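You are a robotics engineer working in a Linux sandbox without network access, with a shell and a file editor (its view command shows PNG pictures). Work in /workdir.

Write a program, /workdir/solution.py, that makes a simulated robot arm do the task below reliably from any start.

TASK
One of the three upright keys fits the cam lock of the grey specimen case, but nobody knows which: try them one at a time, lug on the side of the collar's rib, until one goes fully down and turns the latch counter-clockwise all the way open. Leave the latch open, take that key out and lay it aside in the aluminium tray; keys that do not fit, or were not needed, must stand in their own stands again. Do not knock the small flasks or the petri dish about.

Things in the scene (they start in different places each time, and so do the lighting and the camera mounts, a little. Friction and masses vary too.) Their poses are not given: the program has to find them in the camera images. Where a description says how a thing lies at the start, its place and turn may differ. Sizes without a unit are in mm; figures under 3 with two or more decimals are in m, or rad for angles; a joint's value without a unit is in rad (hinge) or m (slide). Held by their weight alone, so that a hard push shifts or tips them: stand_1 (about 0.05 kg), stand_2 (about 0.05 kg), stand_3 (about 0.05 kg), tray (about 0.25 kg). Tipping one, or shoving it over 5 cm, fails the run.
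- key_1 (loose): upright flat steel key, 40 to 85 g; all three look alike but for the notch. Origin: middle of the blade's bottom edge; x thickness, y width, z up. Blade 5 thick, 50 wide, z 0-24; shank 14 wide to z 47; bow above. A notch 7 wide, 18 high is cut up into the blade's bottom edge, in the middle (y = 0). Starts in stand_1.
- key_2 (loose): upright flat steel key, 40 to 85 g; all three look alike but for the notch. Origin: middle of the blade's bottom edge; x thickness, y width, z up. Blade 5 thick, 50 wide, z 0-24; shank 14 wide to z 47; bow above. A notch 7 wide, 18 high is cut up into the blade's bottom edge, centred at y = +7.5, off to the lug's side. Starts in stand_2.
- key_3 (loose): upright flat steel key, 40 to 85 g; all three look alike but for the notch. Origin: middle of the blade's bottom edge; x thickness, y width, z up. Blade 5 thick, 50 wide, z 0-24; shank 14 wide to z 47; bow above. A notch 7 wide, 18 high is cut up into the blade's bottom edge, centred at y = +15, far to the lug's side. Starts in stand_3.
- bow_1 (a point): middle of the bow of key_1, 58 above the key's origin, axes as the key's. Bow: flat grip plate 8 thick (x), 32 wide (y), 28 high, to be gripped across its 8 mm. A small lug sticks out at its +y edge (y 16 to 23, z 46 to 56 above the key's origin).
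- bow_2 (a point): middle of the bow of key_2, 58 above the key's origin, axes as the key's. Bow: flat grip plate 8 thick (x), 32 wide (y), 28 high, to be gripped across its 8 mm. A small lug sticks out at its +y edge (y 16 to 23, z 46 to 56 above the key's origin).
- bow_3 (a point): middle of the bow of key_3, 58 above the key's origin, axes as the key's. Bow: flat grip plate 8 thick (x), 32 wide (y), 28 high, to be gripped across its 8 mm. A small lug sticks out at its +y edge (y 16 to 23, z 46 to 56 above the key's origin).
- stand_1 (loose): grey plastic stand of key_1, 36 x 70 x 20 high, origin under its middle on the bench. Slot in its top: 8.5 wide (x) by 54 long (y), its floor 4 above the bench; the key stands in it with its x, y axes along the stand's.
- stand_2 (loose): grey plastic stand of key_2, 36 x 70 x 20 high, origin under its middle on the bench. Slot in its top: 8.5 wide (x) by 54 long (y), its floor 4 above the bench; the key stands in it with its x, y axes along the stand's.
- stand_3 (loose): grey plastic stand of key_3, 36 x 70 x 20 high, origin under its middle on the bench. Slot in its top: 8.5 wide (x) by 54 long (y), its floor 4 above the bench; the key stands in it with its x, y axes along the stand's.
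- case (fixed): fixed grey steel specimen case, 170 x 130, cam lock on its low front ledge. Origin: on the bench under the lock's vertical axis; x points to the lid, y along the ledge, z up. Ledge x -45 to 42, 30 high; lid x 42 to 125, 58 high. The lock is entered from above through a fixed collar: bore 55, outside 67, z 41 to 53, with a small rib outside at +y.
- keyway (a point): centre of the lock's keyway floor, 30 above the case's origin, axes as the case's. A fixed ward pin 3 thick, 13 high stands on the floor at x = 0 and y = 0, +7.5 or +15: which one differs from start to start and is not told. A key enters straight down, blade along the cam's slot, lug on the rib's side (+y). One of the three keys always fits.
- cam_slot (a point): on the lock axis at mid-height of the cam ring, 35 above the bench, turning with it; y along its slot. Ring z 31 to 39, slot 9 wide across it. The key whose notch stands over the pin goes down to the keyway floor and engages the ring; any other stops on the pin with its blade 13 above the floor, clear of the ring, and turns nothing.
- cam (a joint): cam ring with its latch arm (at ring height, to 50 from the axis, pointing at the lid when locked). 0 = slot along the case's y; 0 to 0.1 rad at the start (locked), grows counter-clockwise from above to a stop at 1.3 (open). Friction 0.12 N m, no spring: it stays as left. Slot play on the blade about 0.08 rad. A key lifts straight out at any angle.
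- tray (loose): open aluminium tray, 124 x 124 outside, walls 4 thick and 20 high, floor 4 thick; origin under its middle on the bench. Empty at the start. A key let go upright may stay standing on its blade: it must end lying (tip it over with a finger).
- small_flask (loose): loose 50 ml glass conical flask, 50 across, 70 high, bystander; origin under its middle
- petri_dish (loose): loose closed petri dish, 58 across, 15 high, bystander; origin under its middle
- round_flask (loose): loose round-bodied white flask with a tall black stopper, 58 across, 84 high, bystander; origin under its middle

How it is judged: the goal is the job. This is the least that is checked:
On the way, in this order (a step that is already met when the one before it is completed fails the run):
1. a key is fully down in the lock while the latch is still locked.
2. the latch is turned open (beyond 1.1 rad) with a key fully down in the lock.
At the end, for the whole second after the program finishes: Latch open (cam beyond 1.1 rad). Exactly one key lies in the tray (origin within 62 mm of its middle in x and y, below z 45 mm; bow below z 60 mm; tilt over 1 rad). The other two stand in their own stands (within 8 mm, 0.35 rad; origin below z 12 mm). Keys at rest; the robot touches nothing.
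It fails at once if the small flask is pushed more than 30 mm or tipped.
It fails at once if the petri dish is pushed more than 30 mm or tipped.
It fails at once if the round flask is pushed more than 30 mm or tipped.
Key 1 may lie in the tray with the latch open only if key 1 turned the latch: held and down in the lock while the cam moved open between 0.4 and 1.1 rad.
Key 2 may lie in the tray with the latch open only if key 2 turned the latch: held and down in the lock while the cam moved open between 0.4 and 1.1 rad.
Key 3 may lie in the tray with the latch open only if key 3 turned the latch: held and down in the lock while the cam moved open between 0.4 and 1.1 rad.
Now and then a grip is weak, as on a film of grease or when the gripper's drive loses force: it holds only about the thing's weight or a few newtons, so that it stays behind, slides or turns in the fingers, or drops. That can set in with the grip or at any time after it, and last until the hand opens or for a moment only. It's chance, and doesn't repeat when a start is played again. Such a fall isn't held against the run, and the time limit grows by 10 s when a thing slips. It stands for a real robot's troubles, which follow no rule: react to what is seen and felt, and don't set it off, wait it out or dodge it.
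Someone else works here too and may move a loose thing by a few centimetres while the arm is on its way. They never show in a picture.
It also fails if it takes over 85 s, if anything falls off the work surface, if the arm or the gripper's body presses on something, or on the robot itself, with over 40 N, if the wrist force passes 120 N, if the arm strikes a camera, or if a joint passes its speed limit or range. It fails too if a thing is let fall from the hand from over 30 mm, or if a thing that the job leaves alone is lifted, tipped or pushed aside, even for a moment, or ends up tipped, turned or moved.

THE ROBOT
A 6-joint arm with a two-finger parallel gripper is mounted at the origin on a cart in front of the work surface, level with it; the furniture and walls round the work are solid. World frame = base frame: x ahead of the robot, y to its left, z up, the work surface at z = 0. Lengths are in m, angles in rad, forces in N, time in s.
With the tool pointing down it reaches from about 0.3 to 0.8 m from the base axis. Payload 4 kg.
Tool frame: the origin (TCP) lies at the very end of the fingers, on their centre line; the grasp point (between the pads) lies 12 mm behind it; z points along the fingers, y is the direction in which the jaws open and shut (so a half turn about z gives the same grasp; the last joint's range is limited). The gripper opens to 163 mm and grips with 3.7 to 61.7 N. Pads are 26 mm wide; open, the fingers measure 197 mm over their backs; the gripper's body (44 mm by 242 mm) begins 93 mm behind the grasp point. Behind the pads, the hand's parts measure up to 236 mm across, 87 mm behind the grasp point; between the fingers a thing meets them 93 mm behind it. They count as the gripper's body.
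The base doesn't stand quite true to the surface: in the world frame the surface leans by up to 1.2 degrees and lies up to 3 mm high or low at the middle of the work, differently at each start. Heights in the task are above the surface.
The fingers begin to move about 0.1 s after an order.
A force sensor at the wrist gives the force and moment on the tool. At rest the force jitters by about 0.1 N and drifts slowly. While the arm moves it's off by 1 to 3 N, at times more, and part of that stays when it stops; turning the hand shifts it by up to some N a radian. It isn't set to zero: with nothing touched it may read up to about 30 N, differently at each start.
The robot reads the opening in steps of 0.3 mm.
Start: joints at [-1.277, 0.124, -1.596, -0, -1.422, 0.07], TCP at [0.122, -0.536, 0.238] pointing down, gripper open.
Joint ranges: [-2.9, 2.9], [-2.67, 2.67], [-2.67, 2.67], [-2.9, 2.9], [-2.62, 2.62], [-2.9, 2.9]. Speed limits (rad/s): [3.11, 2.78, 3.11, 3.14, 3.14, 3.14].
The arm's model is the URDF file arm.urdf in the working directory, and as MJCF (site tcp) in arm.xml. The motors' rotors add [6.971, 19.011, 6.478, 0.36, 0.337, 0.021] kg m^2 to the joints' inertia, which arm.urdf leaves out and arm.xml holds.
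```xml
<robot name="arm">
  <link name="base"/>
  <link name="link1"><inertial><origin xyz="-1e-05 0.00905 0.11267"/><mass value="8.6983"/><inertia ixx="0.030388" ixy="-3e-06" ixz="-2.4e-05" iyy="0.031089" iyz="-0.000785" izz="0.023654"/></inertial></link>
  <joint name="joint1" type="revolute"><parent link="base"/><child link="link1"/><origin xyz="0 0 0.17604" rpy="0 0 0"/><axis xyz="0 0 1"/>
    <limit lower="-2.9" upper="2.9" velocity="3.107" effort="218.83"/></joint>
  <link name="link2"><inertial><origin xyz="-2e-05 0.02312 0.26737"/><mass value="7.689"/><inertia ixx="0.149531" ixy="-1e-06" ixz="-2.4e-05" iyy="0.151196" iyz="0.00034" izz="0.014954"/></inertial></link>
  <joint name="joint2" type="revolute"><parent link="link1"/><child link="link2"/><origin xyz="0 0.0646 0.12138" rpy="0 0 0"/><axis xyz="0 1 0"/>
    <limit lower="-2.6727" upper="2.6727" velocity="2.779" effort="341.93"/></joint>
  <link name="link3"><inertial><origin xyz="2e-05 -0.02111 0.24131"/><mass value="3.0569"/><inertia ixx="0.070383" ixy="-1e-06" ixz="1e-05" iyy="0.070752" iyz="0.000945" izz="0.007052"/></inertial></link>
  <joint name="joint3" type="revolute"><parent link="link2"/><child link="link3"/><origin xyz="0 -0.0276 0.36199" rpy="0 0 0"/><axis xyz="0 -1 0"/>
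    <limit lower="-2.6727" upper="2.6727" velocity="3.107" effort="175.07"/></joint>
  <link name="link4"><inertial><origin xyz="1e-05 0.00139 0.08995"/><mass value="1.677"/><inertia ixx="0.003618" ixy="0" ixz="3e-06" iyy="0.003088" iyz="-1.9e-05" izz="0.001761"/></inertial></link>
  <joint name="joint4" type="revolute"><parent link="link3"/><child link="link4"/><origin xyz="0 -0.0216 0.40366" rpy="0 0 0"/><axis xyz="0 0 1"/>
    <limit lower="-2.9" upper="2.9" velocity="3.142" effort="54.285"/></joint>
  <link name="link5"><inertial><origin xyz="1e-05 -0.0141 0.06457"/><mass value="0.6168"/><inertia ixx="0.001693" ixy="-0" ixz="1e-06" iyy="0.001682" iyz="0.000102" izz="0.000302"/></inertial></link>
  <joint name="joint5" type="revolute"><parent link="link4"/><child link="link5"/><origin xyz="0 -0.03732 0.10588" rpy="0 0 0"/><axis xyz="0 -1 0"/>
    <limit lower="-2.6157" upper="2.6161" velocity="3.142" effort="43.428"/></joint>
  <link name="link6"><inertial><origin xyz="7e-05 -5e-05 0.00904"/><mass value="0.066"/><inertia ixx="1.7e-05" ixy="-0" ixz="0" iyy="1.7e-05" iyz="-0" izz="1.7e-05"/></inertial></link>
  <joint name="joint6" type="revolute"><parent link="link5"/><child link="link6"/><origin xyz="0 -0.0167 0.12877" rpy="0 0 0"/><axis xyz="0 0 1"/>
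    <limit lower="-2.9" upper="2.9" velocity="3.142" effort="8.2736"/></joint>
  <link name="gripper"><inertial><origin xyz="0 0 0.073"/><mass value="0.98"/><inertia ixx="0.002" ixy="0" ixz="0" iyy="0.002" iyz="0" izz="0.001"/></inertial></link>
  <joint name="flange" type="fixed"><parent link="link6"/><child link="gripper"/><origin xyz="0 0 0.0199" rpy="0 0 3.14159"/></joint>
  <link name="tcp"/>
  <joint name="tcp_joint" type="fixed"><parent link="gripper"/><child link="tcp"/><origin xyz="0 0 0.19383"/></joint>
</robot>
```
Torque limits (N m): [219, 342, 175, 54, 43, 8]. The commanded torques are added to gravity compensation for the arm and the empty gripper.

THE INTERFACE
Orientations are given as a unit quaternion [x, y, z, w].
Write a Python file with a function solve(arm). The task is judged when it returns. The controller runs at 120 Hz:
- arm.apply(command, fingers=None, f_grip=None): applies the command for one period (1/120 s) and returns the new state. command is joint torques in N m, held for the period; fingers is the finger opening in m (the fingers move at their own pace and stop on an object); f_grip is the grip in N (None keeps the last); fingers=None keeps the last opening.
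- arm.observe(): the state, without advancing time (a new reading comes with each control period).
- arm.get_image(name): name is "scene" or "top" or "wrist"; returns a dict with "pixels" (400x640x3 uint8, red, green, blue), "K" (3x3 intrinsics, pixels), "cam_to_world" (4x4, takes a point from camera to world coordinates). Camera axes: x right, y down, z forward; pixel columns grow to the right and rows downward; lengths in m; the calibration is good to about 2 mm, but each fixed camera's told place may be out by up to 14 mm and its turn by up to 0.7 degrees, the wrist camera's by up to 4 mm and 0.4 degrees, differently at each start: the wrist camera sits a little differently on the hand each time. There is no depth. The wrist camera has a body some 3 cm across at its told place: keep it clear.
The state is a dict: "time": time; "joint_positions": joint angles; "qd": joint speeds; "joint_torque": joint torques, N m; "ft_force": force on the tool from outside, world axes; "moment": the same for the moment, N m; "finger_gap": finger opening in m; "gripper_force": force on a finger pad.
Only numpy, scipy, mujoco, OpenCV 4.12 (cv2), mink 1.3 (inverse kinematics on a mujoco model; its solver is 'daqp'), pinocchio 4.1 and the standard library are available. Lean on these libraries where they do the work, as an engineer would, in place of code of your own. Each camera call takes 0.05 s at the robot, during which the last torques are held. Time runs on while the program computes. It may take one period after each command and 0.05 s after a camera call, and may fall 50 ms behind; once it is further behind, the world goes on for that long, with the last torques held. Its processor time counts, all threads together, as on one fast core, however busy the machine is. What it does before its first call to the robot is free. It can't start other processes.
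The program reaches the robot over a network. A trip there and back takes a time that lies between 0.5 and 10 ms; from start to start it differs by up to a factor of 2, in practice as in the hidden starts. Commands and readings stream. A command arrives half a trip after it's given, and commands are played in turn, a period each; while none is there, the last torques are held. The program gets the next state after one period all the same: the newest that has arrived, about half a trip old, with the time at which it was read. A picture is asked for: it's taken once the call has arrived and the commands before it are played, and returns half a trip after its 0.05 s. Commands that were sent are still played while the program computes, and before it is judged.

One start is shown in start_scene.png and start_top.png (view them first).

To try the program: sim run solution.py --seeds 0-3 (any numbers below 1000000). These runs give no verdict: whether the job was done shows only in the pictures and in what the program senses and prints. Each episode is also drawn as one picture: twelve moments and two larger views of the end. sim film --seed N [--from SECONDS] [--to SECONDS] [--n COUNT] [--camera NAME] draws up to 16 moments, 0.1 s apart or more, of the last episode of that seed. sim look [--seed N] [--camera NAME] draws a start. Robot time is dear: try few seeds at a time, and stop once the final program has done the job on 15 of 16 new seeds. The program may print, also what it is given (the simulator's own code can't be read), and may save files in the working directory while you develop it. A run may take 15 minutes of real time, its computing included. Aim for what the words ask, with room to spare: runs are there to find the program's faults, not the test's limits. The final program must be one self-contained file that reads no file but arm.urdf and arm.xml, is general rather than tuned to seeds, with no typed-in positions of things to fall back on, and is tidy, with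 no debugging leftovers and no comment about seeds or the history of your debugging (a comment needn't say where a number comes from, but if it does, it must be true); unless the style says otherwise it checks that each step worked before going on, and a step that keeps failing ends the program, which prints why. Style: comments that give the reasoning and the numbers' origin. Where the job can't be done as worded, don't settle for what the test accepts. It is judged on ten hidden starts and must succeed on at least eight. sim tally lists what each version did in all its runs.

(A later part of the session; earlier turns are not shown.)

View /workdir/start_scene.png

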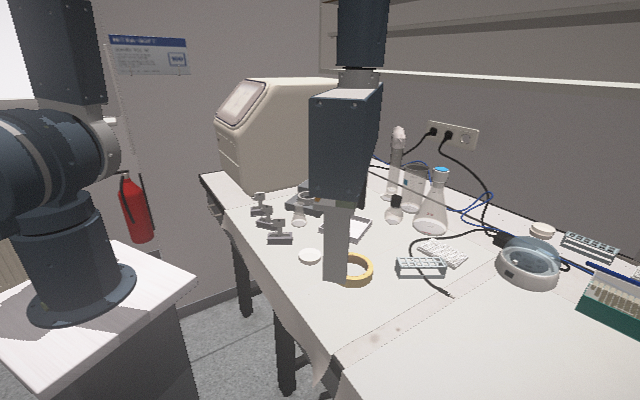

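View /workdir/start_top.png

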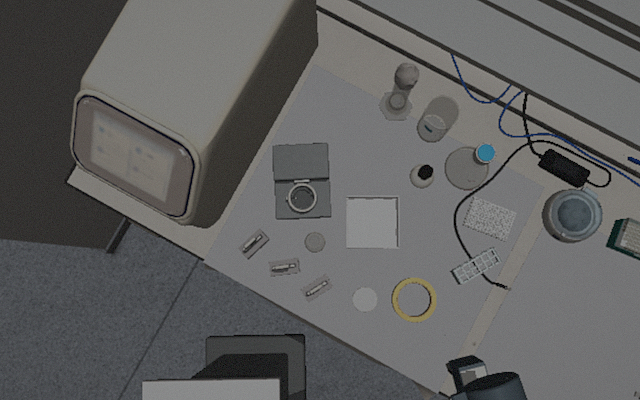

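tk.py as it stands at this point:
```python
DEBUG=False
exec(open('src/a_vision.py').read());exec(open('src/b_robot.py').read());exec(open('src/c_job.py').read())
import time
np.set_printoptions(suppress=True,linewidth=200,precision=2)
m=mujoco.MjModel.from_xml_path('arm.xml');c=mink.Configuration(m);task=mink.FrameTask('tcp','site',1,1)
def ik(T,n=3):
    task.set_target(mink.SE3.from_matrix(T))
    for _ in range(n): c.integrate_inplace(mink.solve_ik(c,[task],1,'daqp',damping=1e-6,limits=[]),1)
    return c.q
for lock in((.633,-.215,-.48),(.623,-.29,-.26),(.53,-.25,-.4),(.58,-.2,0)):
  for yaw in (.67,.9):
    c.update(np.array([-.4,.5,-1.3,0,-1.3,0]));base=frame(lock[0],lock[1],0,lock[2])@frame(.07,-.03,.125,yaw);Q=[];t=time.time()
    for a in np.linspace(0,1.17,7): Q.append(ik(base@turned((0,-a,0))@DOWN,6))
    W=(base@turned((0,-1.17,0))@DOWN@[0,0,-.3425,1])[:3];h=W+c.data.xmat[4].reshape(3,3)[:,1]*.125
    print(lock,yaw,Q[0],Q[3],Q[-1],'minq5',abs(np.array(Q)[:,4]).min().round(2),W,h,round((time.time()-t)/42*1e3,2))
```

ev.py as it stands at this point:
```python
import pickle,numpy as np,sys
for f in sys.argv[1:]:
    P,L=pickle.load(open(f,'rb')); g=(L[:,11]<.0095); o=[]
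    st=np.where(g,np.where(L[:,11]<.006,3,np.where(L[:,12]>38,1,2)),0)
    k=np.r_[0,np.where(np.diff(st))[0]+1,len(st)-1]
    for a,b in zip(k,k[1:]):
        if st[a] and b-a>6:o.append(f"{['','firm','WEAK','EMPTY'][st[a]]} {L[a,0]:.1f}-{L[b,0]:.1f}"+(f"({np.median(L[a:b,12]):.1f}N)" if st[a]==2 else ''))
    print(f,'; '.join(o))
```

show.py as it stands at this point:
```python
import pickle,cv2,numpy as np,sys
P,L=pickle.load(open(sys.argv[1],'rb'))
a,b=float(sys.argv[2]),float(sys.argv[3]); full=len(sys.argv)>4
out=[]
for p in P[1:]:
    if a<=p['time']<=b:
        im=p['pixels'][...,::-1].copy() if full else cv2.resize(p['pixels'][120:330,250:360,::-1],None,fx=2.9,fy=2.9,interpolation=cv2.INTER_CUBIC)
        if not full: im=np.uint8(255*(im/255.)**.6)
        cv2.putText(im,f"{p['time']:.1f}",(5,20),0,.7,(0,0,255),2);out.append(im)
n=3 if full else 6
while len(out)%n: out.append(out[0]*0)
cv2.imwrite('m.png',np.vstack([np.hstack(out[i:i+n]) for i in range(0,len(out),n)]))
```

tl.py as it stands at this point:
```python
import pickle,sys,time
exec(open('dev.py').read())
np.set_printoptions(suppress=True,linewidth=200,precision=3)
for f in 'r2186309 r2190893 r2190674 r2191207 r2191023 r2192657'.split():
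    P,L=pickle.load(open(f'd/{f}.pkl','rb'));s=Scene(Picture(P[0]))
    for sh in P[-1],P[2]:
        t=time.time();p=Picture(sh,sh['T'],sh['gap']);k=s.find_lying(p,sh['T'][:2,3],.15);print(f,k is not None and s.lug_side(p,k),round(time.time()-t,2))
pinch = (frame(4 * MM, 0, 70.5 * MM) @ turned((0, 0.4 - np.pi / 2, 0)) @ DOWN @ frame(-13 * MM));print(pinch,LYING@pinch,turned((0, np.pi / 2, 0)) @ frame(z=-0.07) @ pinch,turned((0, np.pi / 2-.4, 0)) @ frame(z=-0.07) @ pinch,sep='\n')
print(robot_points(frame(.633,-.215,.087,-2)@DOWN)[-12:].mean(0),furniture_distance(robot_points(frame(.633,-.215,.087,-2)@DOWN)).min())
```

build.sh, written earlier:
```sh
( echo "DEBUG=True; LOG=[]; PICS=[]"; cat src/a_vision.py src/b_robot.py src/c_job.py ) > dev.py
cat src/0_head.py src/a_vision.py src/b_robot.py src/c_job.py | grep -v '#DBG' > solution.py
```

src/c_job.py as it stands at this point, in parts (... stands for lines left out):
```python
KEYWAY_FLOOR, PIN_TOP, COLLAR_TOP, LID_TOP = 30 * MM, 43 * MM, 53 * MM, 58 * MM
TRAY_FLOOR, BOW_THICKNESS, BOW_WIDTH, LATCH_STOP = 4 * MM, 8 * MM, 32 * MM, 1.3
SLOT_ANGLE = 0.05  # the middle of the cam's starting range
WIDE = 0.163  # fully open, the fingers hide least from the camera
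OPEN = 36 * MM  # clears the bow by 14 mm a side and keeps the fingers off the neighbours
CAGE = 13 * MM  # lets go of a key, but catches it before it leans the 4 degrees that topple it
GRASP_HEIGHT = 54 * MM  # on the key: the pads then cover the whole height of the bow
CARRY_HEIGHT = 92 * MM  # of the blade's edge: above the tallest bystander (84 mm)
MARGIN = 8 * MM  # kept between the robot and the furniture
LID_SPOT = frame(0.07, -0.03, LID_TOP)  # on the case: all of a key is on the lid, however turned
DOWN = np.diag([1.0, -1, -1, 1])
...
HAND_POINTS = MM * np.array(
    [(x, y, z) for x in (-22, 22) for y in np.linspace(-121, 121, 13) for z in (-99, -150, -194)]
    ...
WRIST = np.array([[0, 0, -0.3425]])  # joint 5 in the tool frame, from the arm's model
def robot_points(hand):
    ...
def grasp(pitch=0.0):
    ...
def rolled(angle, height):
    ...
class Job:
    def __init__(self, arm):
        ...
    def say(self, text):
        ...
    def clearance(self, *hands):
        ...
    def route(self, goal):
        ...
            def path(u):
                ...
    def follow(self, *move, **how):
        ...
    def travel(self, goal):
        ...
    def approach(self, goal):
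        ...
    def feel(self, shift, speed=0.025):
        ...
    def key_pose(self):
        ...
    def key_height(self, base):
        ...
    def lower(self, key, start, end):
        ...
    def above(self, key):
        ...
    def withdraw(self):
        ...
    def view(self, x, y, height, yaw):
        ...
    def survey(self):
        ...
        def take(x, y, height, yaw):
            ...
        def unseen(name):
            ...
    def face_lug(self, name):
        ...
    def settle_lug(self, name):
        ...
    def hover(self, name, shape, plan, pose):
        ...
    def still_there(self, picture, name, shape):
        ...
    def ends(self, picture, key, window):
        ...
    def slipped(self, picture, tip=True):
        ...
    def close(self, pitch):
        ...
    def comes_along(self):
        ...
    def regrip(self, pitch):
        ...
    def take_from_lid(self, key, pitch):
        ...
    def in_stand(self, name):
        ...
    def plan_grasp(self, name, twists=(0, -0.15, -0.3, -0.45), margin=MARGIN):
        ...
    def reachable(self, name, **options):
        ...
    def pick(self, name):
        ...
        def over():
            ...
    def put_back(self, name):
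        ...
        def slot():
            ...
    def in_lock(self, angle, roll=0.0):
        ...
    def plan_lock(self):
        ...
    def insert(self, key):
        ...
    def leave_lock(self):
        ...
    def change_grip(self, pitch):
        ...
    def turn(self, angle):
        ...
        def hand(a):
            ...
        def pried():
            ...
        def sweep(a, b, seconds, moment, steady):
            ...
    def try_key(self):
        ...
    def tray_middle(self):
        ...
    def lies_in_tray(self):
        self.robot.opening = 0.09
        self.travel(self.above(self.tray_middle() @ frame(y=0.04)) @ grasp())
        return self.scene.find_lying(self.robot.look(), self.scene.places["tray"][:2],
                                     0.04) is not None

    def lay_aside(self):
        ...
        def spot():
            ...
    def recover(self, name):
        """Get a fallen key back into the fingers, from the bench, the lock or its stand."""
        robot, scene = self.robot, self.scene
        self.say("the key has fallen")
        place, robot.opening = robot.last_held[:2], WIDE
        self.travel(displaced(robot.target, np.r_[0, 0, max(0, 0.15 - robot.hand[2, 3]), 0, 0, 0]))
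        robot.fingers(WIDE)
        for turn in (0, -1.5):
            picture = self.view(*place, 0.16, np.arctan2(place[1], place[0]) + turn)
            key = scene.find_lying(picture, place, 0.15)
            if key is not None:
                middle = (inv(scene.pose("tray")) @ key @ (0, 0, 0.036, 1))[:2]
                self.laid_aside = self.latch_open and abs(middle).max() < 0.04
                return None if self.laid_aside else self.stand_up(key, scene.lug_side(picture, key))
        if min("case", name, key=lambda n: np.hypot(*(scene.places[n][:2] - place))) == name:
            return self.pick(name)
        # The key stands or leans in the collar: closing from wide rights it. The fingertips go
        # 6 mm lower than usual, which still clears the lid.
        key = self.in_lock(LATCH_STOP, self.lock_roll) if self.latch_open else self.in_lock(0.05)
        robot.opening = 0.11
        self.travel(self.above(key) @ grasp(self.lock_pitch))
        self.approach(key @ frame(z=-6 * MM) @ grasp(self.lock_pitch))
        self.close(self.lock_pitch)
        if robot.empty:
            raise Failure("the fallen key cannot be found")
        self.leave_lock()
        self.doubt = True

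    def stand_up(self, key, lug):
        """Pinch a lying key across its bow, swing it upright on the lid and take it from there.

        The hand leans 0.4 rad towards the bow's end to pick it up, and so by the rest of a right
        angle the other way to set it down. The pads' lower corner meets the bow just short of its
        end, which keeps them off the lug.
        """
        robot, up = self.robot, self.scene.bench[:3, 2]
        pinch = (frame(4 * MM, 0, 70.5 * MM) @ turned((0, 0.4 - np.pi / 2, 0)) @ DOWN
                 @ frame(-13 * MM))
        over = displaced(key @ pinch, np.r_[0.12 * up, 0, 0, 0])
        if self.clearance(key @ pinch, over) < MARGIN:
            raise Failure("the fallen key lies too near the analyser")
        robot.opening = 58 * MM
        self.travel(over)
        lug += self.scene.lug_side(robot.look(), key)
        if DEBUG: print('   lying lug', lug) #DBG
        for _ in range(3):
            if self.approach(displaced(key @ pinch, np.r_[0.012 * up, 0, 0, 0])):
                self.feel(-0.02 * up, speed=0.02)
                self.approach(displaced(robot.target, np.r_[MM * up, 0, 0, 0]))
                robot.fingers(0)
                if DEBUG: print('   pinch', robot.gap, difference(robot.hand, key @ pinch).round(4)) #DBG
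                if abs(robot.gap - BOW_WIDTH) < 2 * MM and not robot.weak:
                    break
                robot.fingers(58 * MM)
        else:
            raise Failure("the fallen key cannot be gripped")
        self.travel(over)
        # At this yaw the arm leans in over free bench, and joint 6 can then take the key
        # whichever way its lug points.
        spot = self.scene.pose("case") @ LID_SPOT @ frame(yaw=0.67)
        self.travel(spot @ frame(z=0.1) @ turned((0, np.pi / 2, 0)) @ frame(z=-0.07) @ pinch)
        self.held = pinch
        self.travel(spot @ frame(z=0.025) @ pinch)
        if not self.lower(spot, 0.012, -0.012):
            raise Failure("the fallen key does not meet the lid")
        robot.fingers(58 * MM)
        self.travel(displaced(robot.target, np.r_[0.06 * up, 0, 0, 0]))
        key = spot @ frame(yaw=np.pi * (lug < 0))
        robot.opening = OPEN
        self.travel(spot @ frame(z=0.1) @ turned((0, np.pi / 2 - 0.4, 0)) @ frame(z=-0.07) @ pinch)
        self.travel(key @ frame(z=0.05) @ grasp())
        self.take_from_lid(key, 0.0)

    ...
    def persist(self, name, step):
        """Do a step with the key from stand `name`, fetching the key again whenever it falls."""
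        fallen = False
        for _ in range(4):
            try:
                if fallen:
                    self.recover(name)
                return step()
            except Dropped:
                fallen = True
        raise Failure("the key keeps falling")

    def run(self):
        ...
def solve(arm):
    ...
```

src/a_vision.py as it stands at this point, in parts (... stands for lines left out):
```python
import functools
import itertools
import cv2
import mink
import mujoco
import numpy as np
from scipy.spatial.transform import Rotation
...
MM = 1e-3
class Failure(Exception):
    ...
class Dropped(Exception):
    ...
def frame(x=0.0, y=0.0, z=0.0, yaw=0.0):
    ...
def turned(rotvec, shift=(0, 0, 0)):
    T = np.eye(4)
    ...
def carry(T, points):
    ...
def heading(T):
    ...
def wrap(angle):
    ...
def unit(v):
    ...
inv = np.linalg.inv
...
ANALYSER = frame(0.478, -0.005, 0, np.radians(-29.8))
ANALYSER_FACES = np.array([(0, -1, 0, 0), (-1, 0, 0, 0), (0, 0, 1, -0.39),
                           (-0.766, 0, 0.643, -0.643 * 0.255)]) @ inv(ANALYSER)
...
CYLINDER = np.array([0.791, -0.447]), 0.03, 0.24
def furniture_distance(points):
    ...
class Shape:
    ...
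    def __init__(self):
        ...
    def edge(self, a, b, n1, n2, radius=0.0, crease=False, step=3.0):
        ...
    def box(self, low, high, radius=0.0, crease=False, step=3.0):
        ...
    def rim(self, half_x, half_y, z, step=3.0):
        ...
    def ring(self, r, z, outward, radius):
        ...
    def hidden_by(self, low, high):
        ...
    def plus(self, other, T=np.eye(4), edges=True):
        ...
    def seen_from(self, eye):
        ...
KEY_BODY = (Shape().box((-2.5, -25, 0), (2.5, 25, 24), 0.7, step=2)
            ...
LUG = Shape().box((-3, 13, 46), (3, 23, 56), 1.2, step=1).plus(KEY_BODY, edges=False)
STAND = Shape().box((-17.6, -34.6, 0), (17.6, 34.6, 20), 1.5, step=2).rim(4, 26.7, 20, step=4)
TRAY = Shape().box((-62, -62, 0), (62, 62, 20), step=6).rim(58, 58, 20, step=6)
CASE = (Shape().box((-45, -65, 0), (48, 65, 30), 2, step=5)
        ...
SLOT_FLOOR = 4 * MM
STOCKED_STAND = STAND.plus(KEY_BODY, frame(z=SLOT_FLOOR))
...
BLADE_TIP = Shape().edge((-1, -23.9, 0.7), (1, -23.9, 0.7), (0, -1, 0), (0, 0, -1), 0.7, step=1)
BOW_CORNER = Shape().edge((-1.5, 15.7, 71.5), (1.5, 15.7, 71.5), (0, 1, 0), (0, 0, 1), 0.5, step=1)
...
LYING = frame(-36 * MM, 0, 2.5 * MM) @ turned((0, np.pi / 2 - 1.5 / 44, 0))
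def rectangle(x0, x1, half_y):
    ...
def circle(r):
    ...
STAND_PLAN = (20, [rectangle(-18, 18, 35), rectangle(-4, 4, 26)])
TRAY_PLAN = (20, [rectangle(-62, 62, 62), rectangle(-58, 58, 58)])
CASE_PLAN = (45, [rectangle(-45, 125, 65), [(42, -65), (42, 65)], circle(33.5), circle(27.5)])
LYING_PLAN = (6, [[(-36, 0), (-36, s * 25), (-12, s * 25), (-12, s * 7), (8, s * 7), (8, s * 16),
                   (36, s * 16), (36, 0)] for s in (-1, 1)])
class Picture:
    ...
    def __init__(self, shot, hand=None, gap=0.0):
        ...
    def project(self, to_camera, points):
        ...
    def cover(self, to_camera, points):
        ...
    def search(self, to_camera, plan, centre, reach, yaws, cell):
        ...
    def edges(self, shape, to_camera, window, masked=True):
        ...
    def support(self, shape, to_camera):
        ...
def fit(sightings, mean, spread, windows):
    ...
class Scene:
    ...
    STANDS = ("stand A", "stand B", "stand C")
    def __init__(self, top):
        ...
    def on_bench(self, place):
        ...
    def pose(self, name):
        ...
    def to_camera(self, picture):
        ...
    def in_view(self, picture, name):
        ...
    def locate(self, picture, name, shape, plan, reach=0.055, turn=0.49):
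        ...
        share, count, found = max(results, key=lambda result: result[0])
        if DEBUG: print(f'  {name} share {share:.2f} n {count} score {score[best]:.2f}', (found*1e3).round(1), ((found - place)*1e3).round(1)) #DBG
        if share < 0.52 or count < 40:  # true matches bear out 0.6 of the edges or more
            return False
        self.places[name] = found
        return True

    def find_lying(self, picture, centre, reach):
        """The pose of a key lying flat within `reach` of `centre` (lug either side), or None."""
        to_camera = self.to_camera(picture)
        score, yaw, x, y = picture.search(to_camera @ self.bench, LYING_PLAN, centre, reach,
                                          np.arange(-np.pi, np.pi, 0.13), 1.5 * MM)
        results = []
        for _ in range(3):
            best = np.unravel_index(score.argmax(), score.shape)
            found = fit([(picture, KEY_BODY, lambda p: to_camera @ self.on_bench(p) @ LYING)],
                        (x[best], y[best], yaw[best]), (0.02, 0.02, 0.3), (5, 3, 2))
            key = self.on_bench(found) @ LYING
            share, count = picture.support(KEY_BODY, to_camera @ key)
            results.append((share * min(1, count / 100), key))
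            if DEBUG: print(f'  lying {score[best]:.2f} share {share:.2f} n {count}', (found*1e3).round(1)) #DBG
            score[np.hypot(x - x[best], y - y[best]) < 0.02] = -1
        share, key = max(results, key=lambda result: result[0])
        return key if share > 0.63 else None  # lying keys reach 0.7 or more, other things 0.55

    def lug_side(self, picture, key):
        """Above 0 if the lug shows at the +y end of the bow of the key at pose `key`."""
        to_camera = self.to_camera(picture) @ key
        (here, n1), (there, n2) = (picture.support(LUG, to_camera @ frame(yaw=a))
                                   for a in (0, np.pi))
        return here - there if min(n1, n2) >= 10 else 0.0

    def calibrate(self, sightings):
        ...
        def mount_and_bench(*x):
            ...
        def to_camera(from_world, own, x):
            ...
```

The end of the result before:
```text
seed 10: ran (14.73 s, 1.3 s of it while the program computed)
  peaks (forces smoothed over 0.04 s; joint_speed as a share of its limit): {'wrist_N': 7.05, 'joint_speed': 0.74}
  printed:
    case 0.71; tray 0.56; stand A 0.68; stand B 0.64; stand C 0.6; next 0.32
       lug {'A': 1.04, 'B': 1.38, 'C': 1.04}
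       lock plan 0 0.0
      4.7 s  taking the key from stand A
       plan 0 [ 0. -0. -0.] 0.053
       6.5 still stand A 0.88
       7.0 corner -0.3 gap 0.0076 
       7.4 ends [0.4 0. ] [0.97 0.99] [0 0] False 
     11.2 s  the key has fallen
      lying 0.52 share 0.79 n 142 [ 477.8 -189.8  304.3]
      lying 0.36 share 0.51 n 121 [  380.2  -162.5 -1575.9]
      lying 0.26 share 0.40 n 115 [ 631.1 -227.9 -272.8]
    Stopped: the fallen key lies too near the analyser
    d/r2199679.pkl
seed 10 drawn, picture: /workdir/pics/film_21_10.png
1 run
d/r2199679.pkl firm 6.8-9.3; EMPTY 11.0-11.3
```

```bash
cd /workdir; python - <<'E'
s=open('/workdir/src/c_job.py').read()
i=s.index('        The hand leans 0.4 rad towards'); j=s.index('        robot.opening = 58 * MM')
s=s[:i]+'''        The hand turns through a right angle. If there is room it leans towards the bow's end
        for the pick-up, so that it need not lie quite flat to set the key down. The pads' end
        corner is placed so that they cover the bow beyond z = 57 mm and miss the lug.
        """
        robot, up = self.robot, self.scene.bench[:3, 2]
        for lean, corner in ((0.4, 70.5 * MM), (0.0, 84 * MM)):
            pinch = (frame(4 * MM, 0, corner) @ turned((0, lean - np.pi / 2, 0)) @ DOWN
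                     @ frame(-13 * MM))
            over = displaced(key @ pinch, np.r_[0.12 * up, 0, 0, 0])
            if self.clearance(key @ pinch, over) > MARGIN:
                break
        else:
            raise Failure("the fallen key lies too near the analyser")
'''+s[j:]
s=s.replace('''        self.travel(spot @ frame(z=0.1) @ turned((0, np.pi / 2, 0)) @ frame(z=-0.07) @ pinch)
''','''        upright_hand = spot @ frame(z=0.1) @ DOWN
        self.travel(upright_hand)
''').replace('''        self.travel(spot @ frame(z=0.1) @ turned((0, np.pi / 2 - 0.4, 0)) @ frame(z=-0.07) @ pinch)
''','''        self.travel(upright_hand)
''')
open('/workdir/src/c_job.py','w').write(s)
E
sh build.sh; sed -i 's/1.17/1.57/g' tk.py; python tk.py | cut -c1-150; (cat dev.py; sed 's/SIGN/0,1/' inject.py) > probe.py; sim run probe.py --seeds 10 | tee out.txt | grep -v "calib\|score"; python ev.py $(grep -o 'd/r.*pkl' out.txt)
```

```text
(0.633, -0.215, -0.48) 0.67 [-0.33  0.71 -1.07 -0.   -1.36 -0.52] [-0.59  0.32 -1.73  0.9  -0.69 -1.38] [-0.86  0.7  -1.84  2.02 -1.28 -2.61] minq5 0.
(0.633, -0.215, -0.48) 0.9 [-0.33  0.71 -1.07 -0.   -1.36 -0.75] [-0.65  0.43 -1.59  0.9  -0.91 -1.57] [-0.89  0.81 -1.62  1.77 -1.4  -2.45] minq5 0.9
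(0.623, -0.29, -0.26) 0.67 [-0.41  0.79 -0.94 -0.   -1.41 -0.82] [-0.72  0.53 -1.46  0.88 -0.98 -1.58] [-0.95  0.89 -1.48  1.72 -1.42 -2.38] minq5 0.9
(0.623, -0.29, -0.26) 0.9 [-0.41  0.79 -0.94 -0.   -1.41 -1.05] [-0.75  0.66 -1.27  0.84 -1.19 -1.71] [-0.95  1.03 -1.2   1.56 -1.58 -2.24] minq5 1.18
(0.53, -0.25, -0.4) 0.67 [-0.42  0.49 -1.38 -0.   -1.27 -0.69] [-0.78  0.23 -1.84  0.94 -0.87 -1.61] [-1.06  0.69 -1.87  1.77 -1.44 -2.56] minq5 0.87 
(0.53, -0.25, -0.4) 0.9 [-0.42  0.49 -1.38 -0.   -1.27 -0.92] [-0.82  0.36 -1.69  0.89 -1.07 -1.76] [-1.06  0.8  -1.64  1.58 -1.56 -2.44] minq5 1.04 [
(0.58, -0.2, 0) 0.67 [-0.28  0.57 -1.26 -0.   -1.31 -0.95] [-0.66  0.44 -1.57  0.88 -1.1  -1.74] [-0.89  0.86 -1.53  1.58 -1.56 -2.39] minq5 1.08 [ 0.
(0.58, -0.2, 0) 0.9 [-0.28  0.57 -1.26 -0.   -1.31 -1.18] [-0.67  0.58 -1.39  0.83 -1.29 -1.86] [-0.86  1.   -1.26  1.45 -1.72 -2.27] minq5 1.23 [ 0.4
seed 10: ran (37.35 s, 1.52 s of it while the program computed)
  peaks (forces smoothed over 0.04 s; joint_speed as a share of its limit): {'wrist_N': 7.06, 'joint_speed': 0.76}
  printed:
    case 0.71; tray 0.56; stand A 0.68; stand B 0.64; stand C 0.6; next 0.32
       lug {'A': 1.01, 'B': 1.37, 'C': 1.05}
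       lock plan 0 0.0
      4.4 s  taking the key from stand A
       plan 0 [0. 0. 0.] 0.053
       6.3 still stand A 0.87
       6.8 corner -0.3 gap 0.0076 
       7.2 ends [0.4 0. ] [0.97 0.99] [0 0] False 
     11.0 s  the key has fallen
      lying 0.54 share 0.79 n 142 [ 477.5 -189.4  307.8]
      lying 0.35 share 0.52 n 121 [  380.2  -162.4 -1574.9]
      lying 0.27 share 0.40 n 115 [ 631.2 -227.8 -266.8]
       lying lug 1.5728018185793062
       pinch 0.031066 [ 0.0002 -0.0007  0.0041 -0.0016 -0.0005 -0.0014]
       lid [0.00070303] 0.0005 [[-0.53, 0.01], [0.85, 0.95]]
       25.1 corner 0.7 gap 0.0076 
       25.4 ends [ 0.4 -0.1] [0.98 0.94] [0 0] False 
    stage 0.042960440113871526
     30.1 s  the key has fallen
      lying 0.28 share 0.39 n 131 [ 624.4 -278.7 2993.1]
      lying 0.27 share 0.37 n 139 [  562.3  -287.2 -1654.7]
      lying 0.27 share 0.35 n 131 [ 604.4 -263.5 2712.4]
      lying 0.33 share 0.51 n 138 [ 623.3 -252.4 2886.2]
      lying 0.29 share 0.47 n 131 [ 597.1 -254.8 2866.2]
      lying 0.29 share 0.39 n 133 [ 652.7 -228.9 -288.7]
       36.0 corner -1.5 gap 0.0003 WEAK
    Stopped: the fallen key cannot be found
    d/r2200850.pkl
seed 10 drawn, picture: /workdir/pics/film_22_10.png
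1 run
d/r2200850.pkl firm 6.6-9.1; EMPTY 10.8-11.1; firm 24.9-27.5; EMPTY 29.9-30.3; EMPTY 35.7-36.0
```

```bash
cd /workdir; python show.py d/r2200850.pkl 11 40 full
```

View /workdir/m.png

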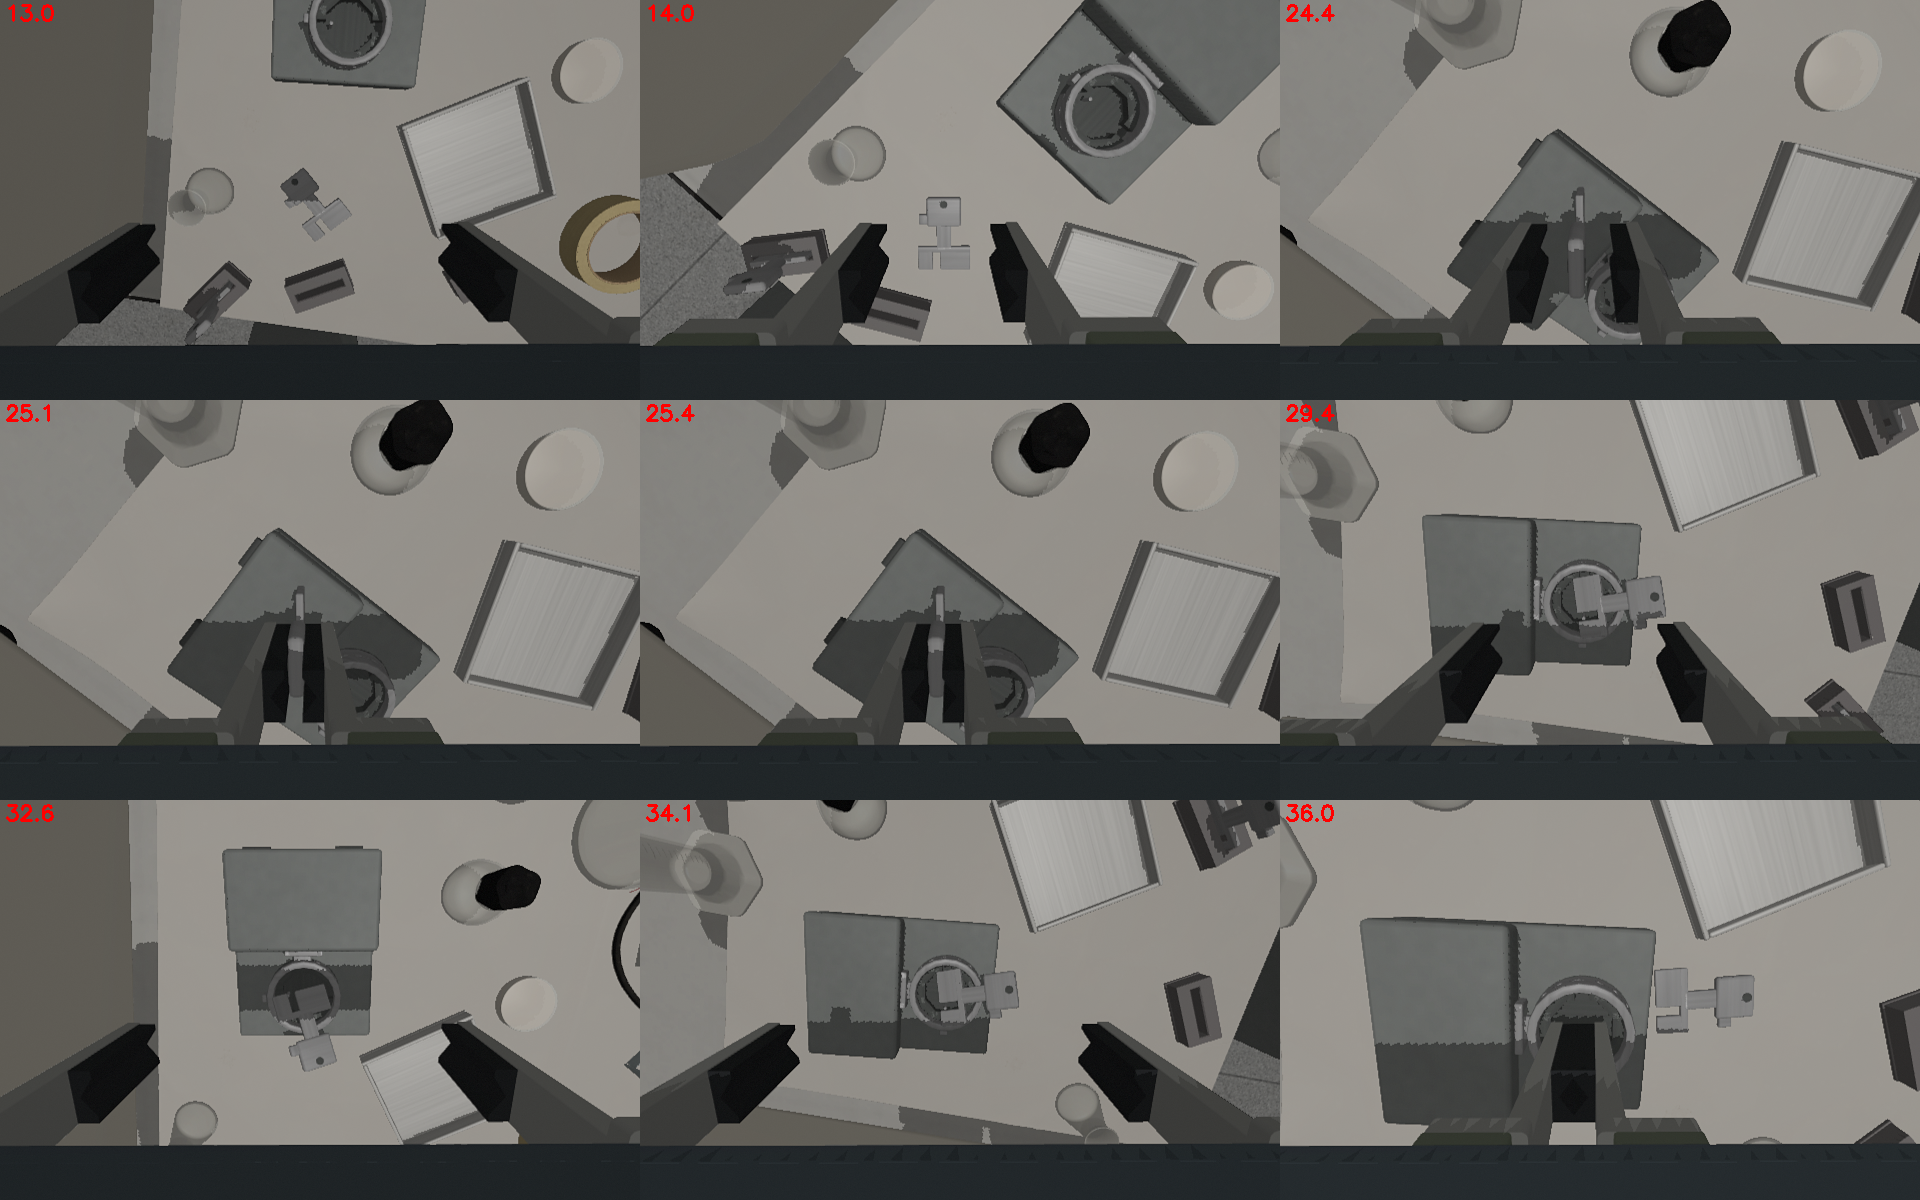

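```bash
cd /workdir; python - <<'E'
s=open('/workdir/src/a_vision.py').read()
i=s.index('    def find_lying'); j=s.index('    def lug_side')
s=s[:i]+'''    def find_lying(self, pictures, centre, reach, rests):
        """The pose of a key that lies within `reach` of `centre` (lug either side), or None.

        `rests` are the ways of lying to start from: how high its middle is propped up, and how
        steeply its bow rises.
        """
        def lying(p):
            return self.bench @ frame(*p[:4]) @ turned((p[5], -p[4], 0)) @ LYING

        sightings = [(picture, KEY_BODY, lambda p, T=self.to_camera(picture): T @ lying(p))
                     for picture in pictures]
        results = []
        for height, slope in rests:
            score, yaw, x, y = pictures[0].search(
                self.to_camera(pictures[0]) @ self.bench @ frame(z=height), LYING_PLAN, centre,
                reach, np.arange(-np.pi, np.pi, 0.13), 1.5 * MM)
            for _ in range(2):
                best = np.unravel_index(score.argmax(), score.shape)
                found = fit(sightings, (x[best], y[best], height, yaw[best], slope, 0),
                            (0.02, 0.02, 0.005, 0.3, 0.1, 0.05), (9, 6, 4, 3, 2))
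                supports = [picture.support(shape, to_camera(found))
                            for picture, shape, to_camera in sightings]
                results.append((min(share * (count > 60) for share, count in supports), found))
                if DEBUG: print(f'  lying {score[best]:.2f}', np.round(supports, 2).tolist(), (found*1e3).round(1)) #DBG
                score[np.hypot(x - x[best], y - y[best]) < 0.02] = -1
        share, found = max(results, key=lambda result: result[0])
        return lying(found) if share > 0.63 else None  # keys reach 0.7, other things about 0.5

'''+s[j:]
open('/workdir/src/a_vision.py','w').write(s)
s=open('/workdir/src/c_job.py').read()
s=s.replace('''find_lying(self.robot.look(), self.scene.places["tray"][:2],
                                     0.04) is not None''','''find_lying([self.robot.look()], self.scene.places["tray"][:2], 0.04,
                                     [(TRAY_FLOOR, 0)]) is not None''')
i=s.index('        robot.fingers(WIDE)\n'); j=s.index('    def stand_up')
s=s[:i]+'''        robot.fingers(WIDE)
        pictures = [self.view(*place, 0.16, np.arctan2(place[1], place[0]) + turn)
                    for turn in (-1.5, 0)]
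        # Flat on the bench, with its bow on a stand or the tray's wall, or across the collar.
        key = scene.find_lying(pictures, place, 0.15, [(0, 0), (0.012, 0.3), (0.052, 0.35)])
        if key is not None:
            middle = (inv(scene.pose("tray")) @ key @ (0, 0, 0.036, 1))[:2]
            self.laid_aside = self.latch_open and abs(middle).max() < 0.04
            if not self.laid_aside:
                self.stand_up(key, sum(scene.lug_side(picture, key) for picture in pictures))
        elif min("case", name, key=lambda n: np.hypot(*(scene.places[n][:2] - place))) == name:
            self.pick(name)
        else:  # it stands in the lock, perhaps aslant: closing on it rights it
            key = self.in_lock(LATCH_STOP if self.latch_open else SLOT_ANGLE, self.lock_roll)
            robot.opening = 0.09
            self.travel(self.above(key) @ grasp(self.lock_pitch))
            self.approach(key @ grasp(self.lock_pitch))
            self.close(self.lock_pitch)
            self.leave_lock()
            self.doubt = True

'''+s[j:]
s=s.replace('''                self.feel(-0.02 * up, speed=0.02)
                self.approach(displaced(robot.target, np.r_[MM * up, 0, 0, 0]))
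''','''                if self.feel(-0.016 * up, speed=0.02):  # the bench: keep just off it
                    self.approach(displaced(robot.target, np.r_[MM * up, 0, 0, 0]))
''').replace('raise Failure("the key keeps falling")','raise Failure("the key keeps falling, or cannot be found again")')
open('/workdir/src/c_job.py','w').write(s)
E
sh build.sh; cat > tl.py <<'E'
import pickle,sys,time
exec(open('dev.py').read())
np.set_printoptions(suppress=True,linewidth=200,precision=3)
P,L=pickle.load(open(f'd/r2200850.pkl','rb'));s=Scene(Picture(P[0]));S=[]
pic=lambda sh:Picture(sh,sh['T'],sh['gap'])
DEBUG=False
for sh in P[1:4]:
    p=pic(sh)
    for n in ('case',)+s.STANDS:
        sp,pl=(CASE,CASE_PLAN) if n=='case' else (STOCKED_STAND,STAND_PLAN)
        if s.in_view(p,n) and s.locate(p,n,sp,pl,turn=.21): S.append((p,n,sp))
s.calibrate(S);DEBUG=True
at=lambda t:min(P,key=lambda p:abs(p['time']-t))
for ts in ((32.6,34.1),(34.1,32.6),(13,14),(P[1]['time'],P[2]['time'])):
    t=time.time();ps=[pic(at(a)) for a in ts];k=s.find_lying(ps,at(ts[0])['T'][:2,3],.15,[(0, 0), (0.012, 0.3), (0.052, 0.35)]);print(k is not None and [s.lug_side(p,k) for p in ps],time.time()-t)
E
python tl.py
```

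```text
case 0.71; tray 0.56; stand A 0.68; stand B 0.64; stand C 0.6; next 0.32
  lying 0.28 [[0.44, 131.0], [0.28, 137.0]] [ 623.9 -280.6   -2.8 2914.6  -20.8   12. ]
  lying 0.27 [[0.34, 141.0], [0.26, 132.0]] [ 606.3 -265.1    7.1 2733.3  -94.2   35.3]
  lying 0.32 [[0.64, 138.0], [0.48, 149.0]] [ 589.1 -265.4   44.4 2997.5  385.7  -89.6]
  lying 0.31 [[0.41, 137.0], [0.3, 150.0]] [ 627.  -226.4   14.8 2683.7  372.1   10.1]
  lying 0.32 [[0.76, 132.0], [0.66, 146.0]] [ 591.3 -266.4   54.6 3007.5  323.7 -108.6]
  lying 0.29 [[0.38, 151.0], [0.35, 149.0]] [  649.2  -258.6    43.5 -1857.3   316.8  -123.8]
[-0.7326463217085059, -0.5034006708318537] 1.3699955940246582
  lying 0.33 [[0.36, 131.0], [0.29, 131.0]] [ 625.6 -247.4  -11.1 2896.6  -53.2   -4.4]
  lying 0.29 [[0.47, 131.0], [0.27, 131.0]] [ 597.5 -255.7   -5.5 2906.2  -17.7  -24.7]
  lying 0.34 [[0.76, 132.0], [0.34, 141.0]] [ 592.3 -262.9   37.8 2892.6  -48.9   23.1]
  lying 0.33 [[0.45, 150.0], [0.25, 138.0]] [ 619.4 -258.3   24.6 2914.6  254.7    3.8]
  lying 0.44 [[0.66, 146.0], [0.76, 132.0]] [ 591.3 -266.4   54.6 3007.6  323.8 -108.1]
  lying 0.31 [[0.36, 148.0], [0.32, 143.0]] [  645.5  -263.5    41.8 -1821.6    59.    -10.8]
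[-0.5059750912406228, -0.7295409061691978] 1.3623473644256592
  lying 0.52 [[0.79, 146.0], [0.84, 147.0]] [ 477.8 -189.5    1.9  303.7   10.7    3.1]
  lying 0.37 [[0.54, 133.0], [0.47, 15.0]] [ 392.1 -163.4    7.1 1501.1 -116.4 -171.2]
  lying 0.49 [[0.79, 146.0], [0.84, 147.0]] [ 478.1 -189.5    2.8  303.    25.     3.4]
  lying 0.35 [[0.46, 119.0], [0.0, 0.0]] [  386.2  -164.4    12.1 -1511.8    99.6     1.5]
  lying 0.27 [[0.29, 137.0], [0.35, 80.0]] [  509.3  -323.8    54.5 -1332.8   341.8     5.9]
  lying 0.26 [[0.34, 139.0], [0.49, 42.0]] [ 489.3 -307.1   50.3 3009.5  271.    13.8]
[0.7059426138669381, 0.8627568949094583] 1.2528302669525146
  lying 0.41 [[0.39, 131.0], [0.39, 146.0]] [  387.1  -162.3     2.2 -1462.6  -178.9    27.1]
  lying 0.31 [[0.51, 136.0], [0.41, 134.0]] [  345.8  -334.4     3.4 -1355.3    13.3   -28.3]
  lying 0.40 [[0.47, 146.0], [0.46, 149.0]] [  389.   -164.7    17.5 -1522.1   166.7     0.4]
  lying 0.36 [[0.5, 150.0], [0.32, 151.0]] [ 344.1 -334.4   13.5 1797.3  178.5  -26.3]
  lying 0.28 [[0.34, 150.0], [0.24, 147.0]] [  392.9  -169.6    52.1 -1329.2   339.7   -43.8]
  lying 0.27 [[0.39, 120.0], [0.92, 6.0]] [ 429.9  -64.1   51.3 1943.3  333.   -14.5]
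False 1.2460191249847412
```

```bash
cd /workdir; sed -i 's/results.append((min(share \* (count > 60) for share, count in supports), found))/results.append((np.mean([share * (count > 60) for share, count in supports]),\n                                found))/; s/# keys reach 0.7, other things about 0.5/# keys reach 0.7, other things 0.55/' src/a_vision.py; sh build.sh; (cat dev.py; sed 's/SIGN/-1,0/' inject.py) > probe.py; sim run probe.py --seeds 10 | tee out.txt | grep -v "calib\|score\|lying 0"; python ev.py $(grep -o 'd/r.*pkl' out.txt); cp $(grep -o '/workdir/pics/.*png' out.txt) m.png
```

View /workdir/m.png

```text
seed 10: ran (17.14 s, 1.71 s of it while the program computed)
  peaks (forces smoothed over 0.04 s; joint_speed as a share of its limit): {'wrist_N': 3.67, 'joint_speed': 0.75}
  printed:
    case 0.71; tray 0.56; stand A 0.68; stand B 0.64; stand C 0.6; next 0.32
       lug {'A': 1.02, 'B': 1.37, 'C': 1.04}
       lock plan 0 0.0
      4.5 s  taking the key from stand A
       plan 0 [-0. -0. -0.] 0.053
       6.4 still stand A 0.87
       6.9 corner -0.3 gap 0.0076 
       7.3 ends [ 0.4 -0. ] [0.97 0.99] [0 0] False 
    stage 0.04276145508549717
     12.3 s  the key has fallen
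    Stopped: the arm cannot get to where it is needed
    d/r2202099.pkl
seed 10 drawn, picture: /workdir/pics/film_23_10.png
1 run
d/r2202099.pkl firm 6.7-9.7; EMPTY 12.2-12.5
```

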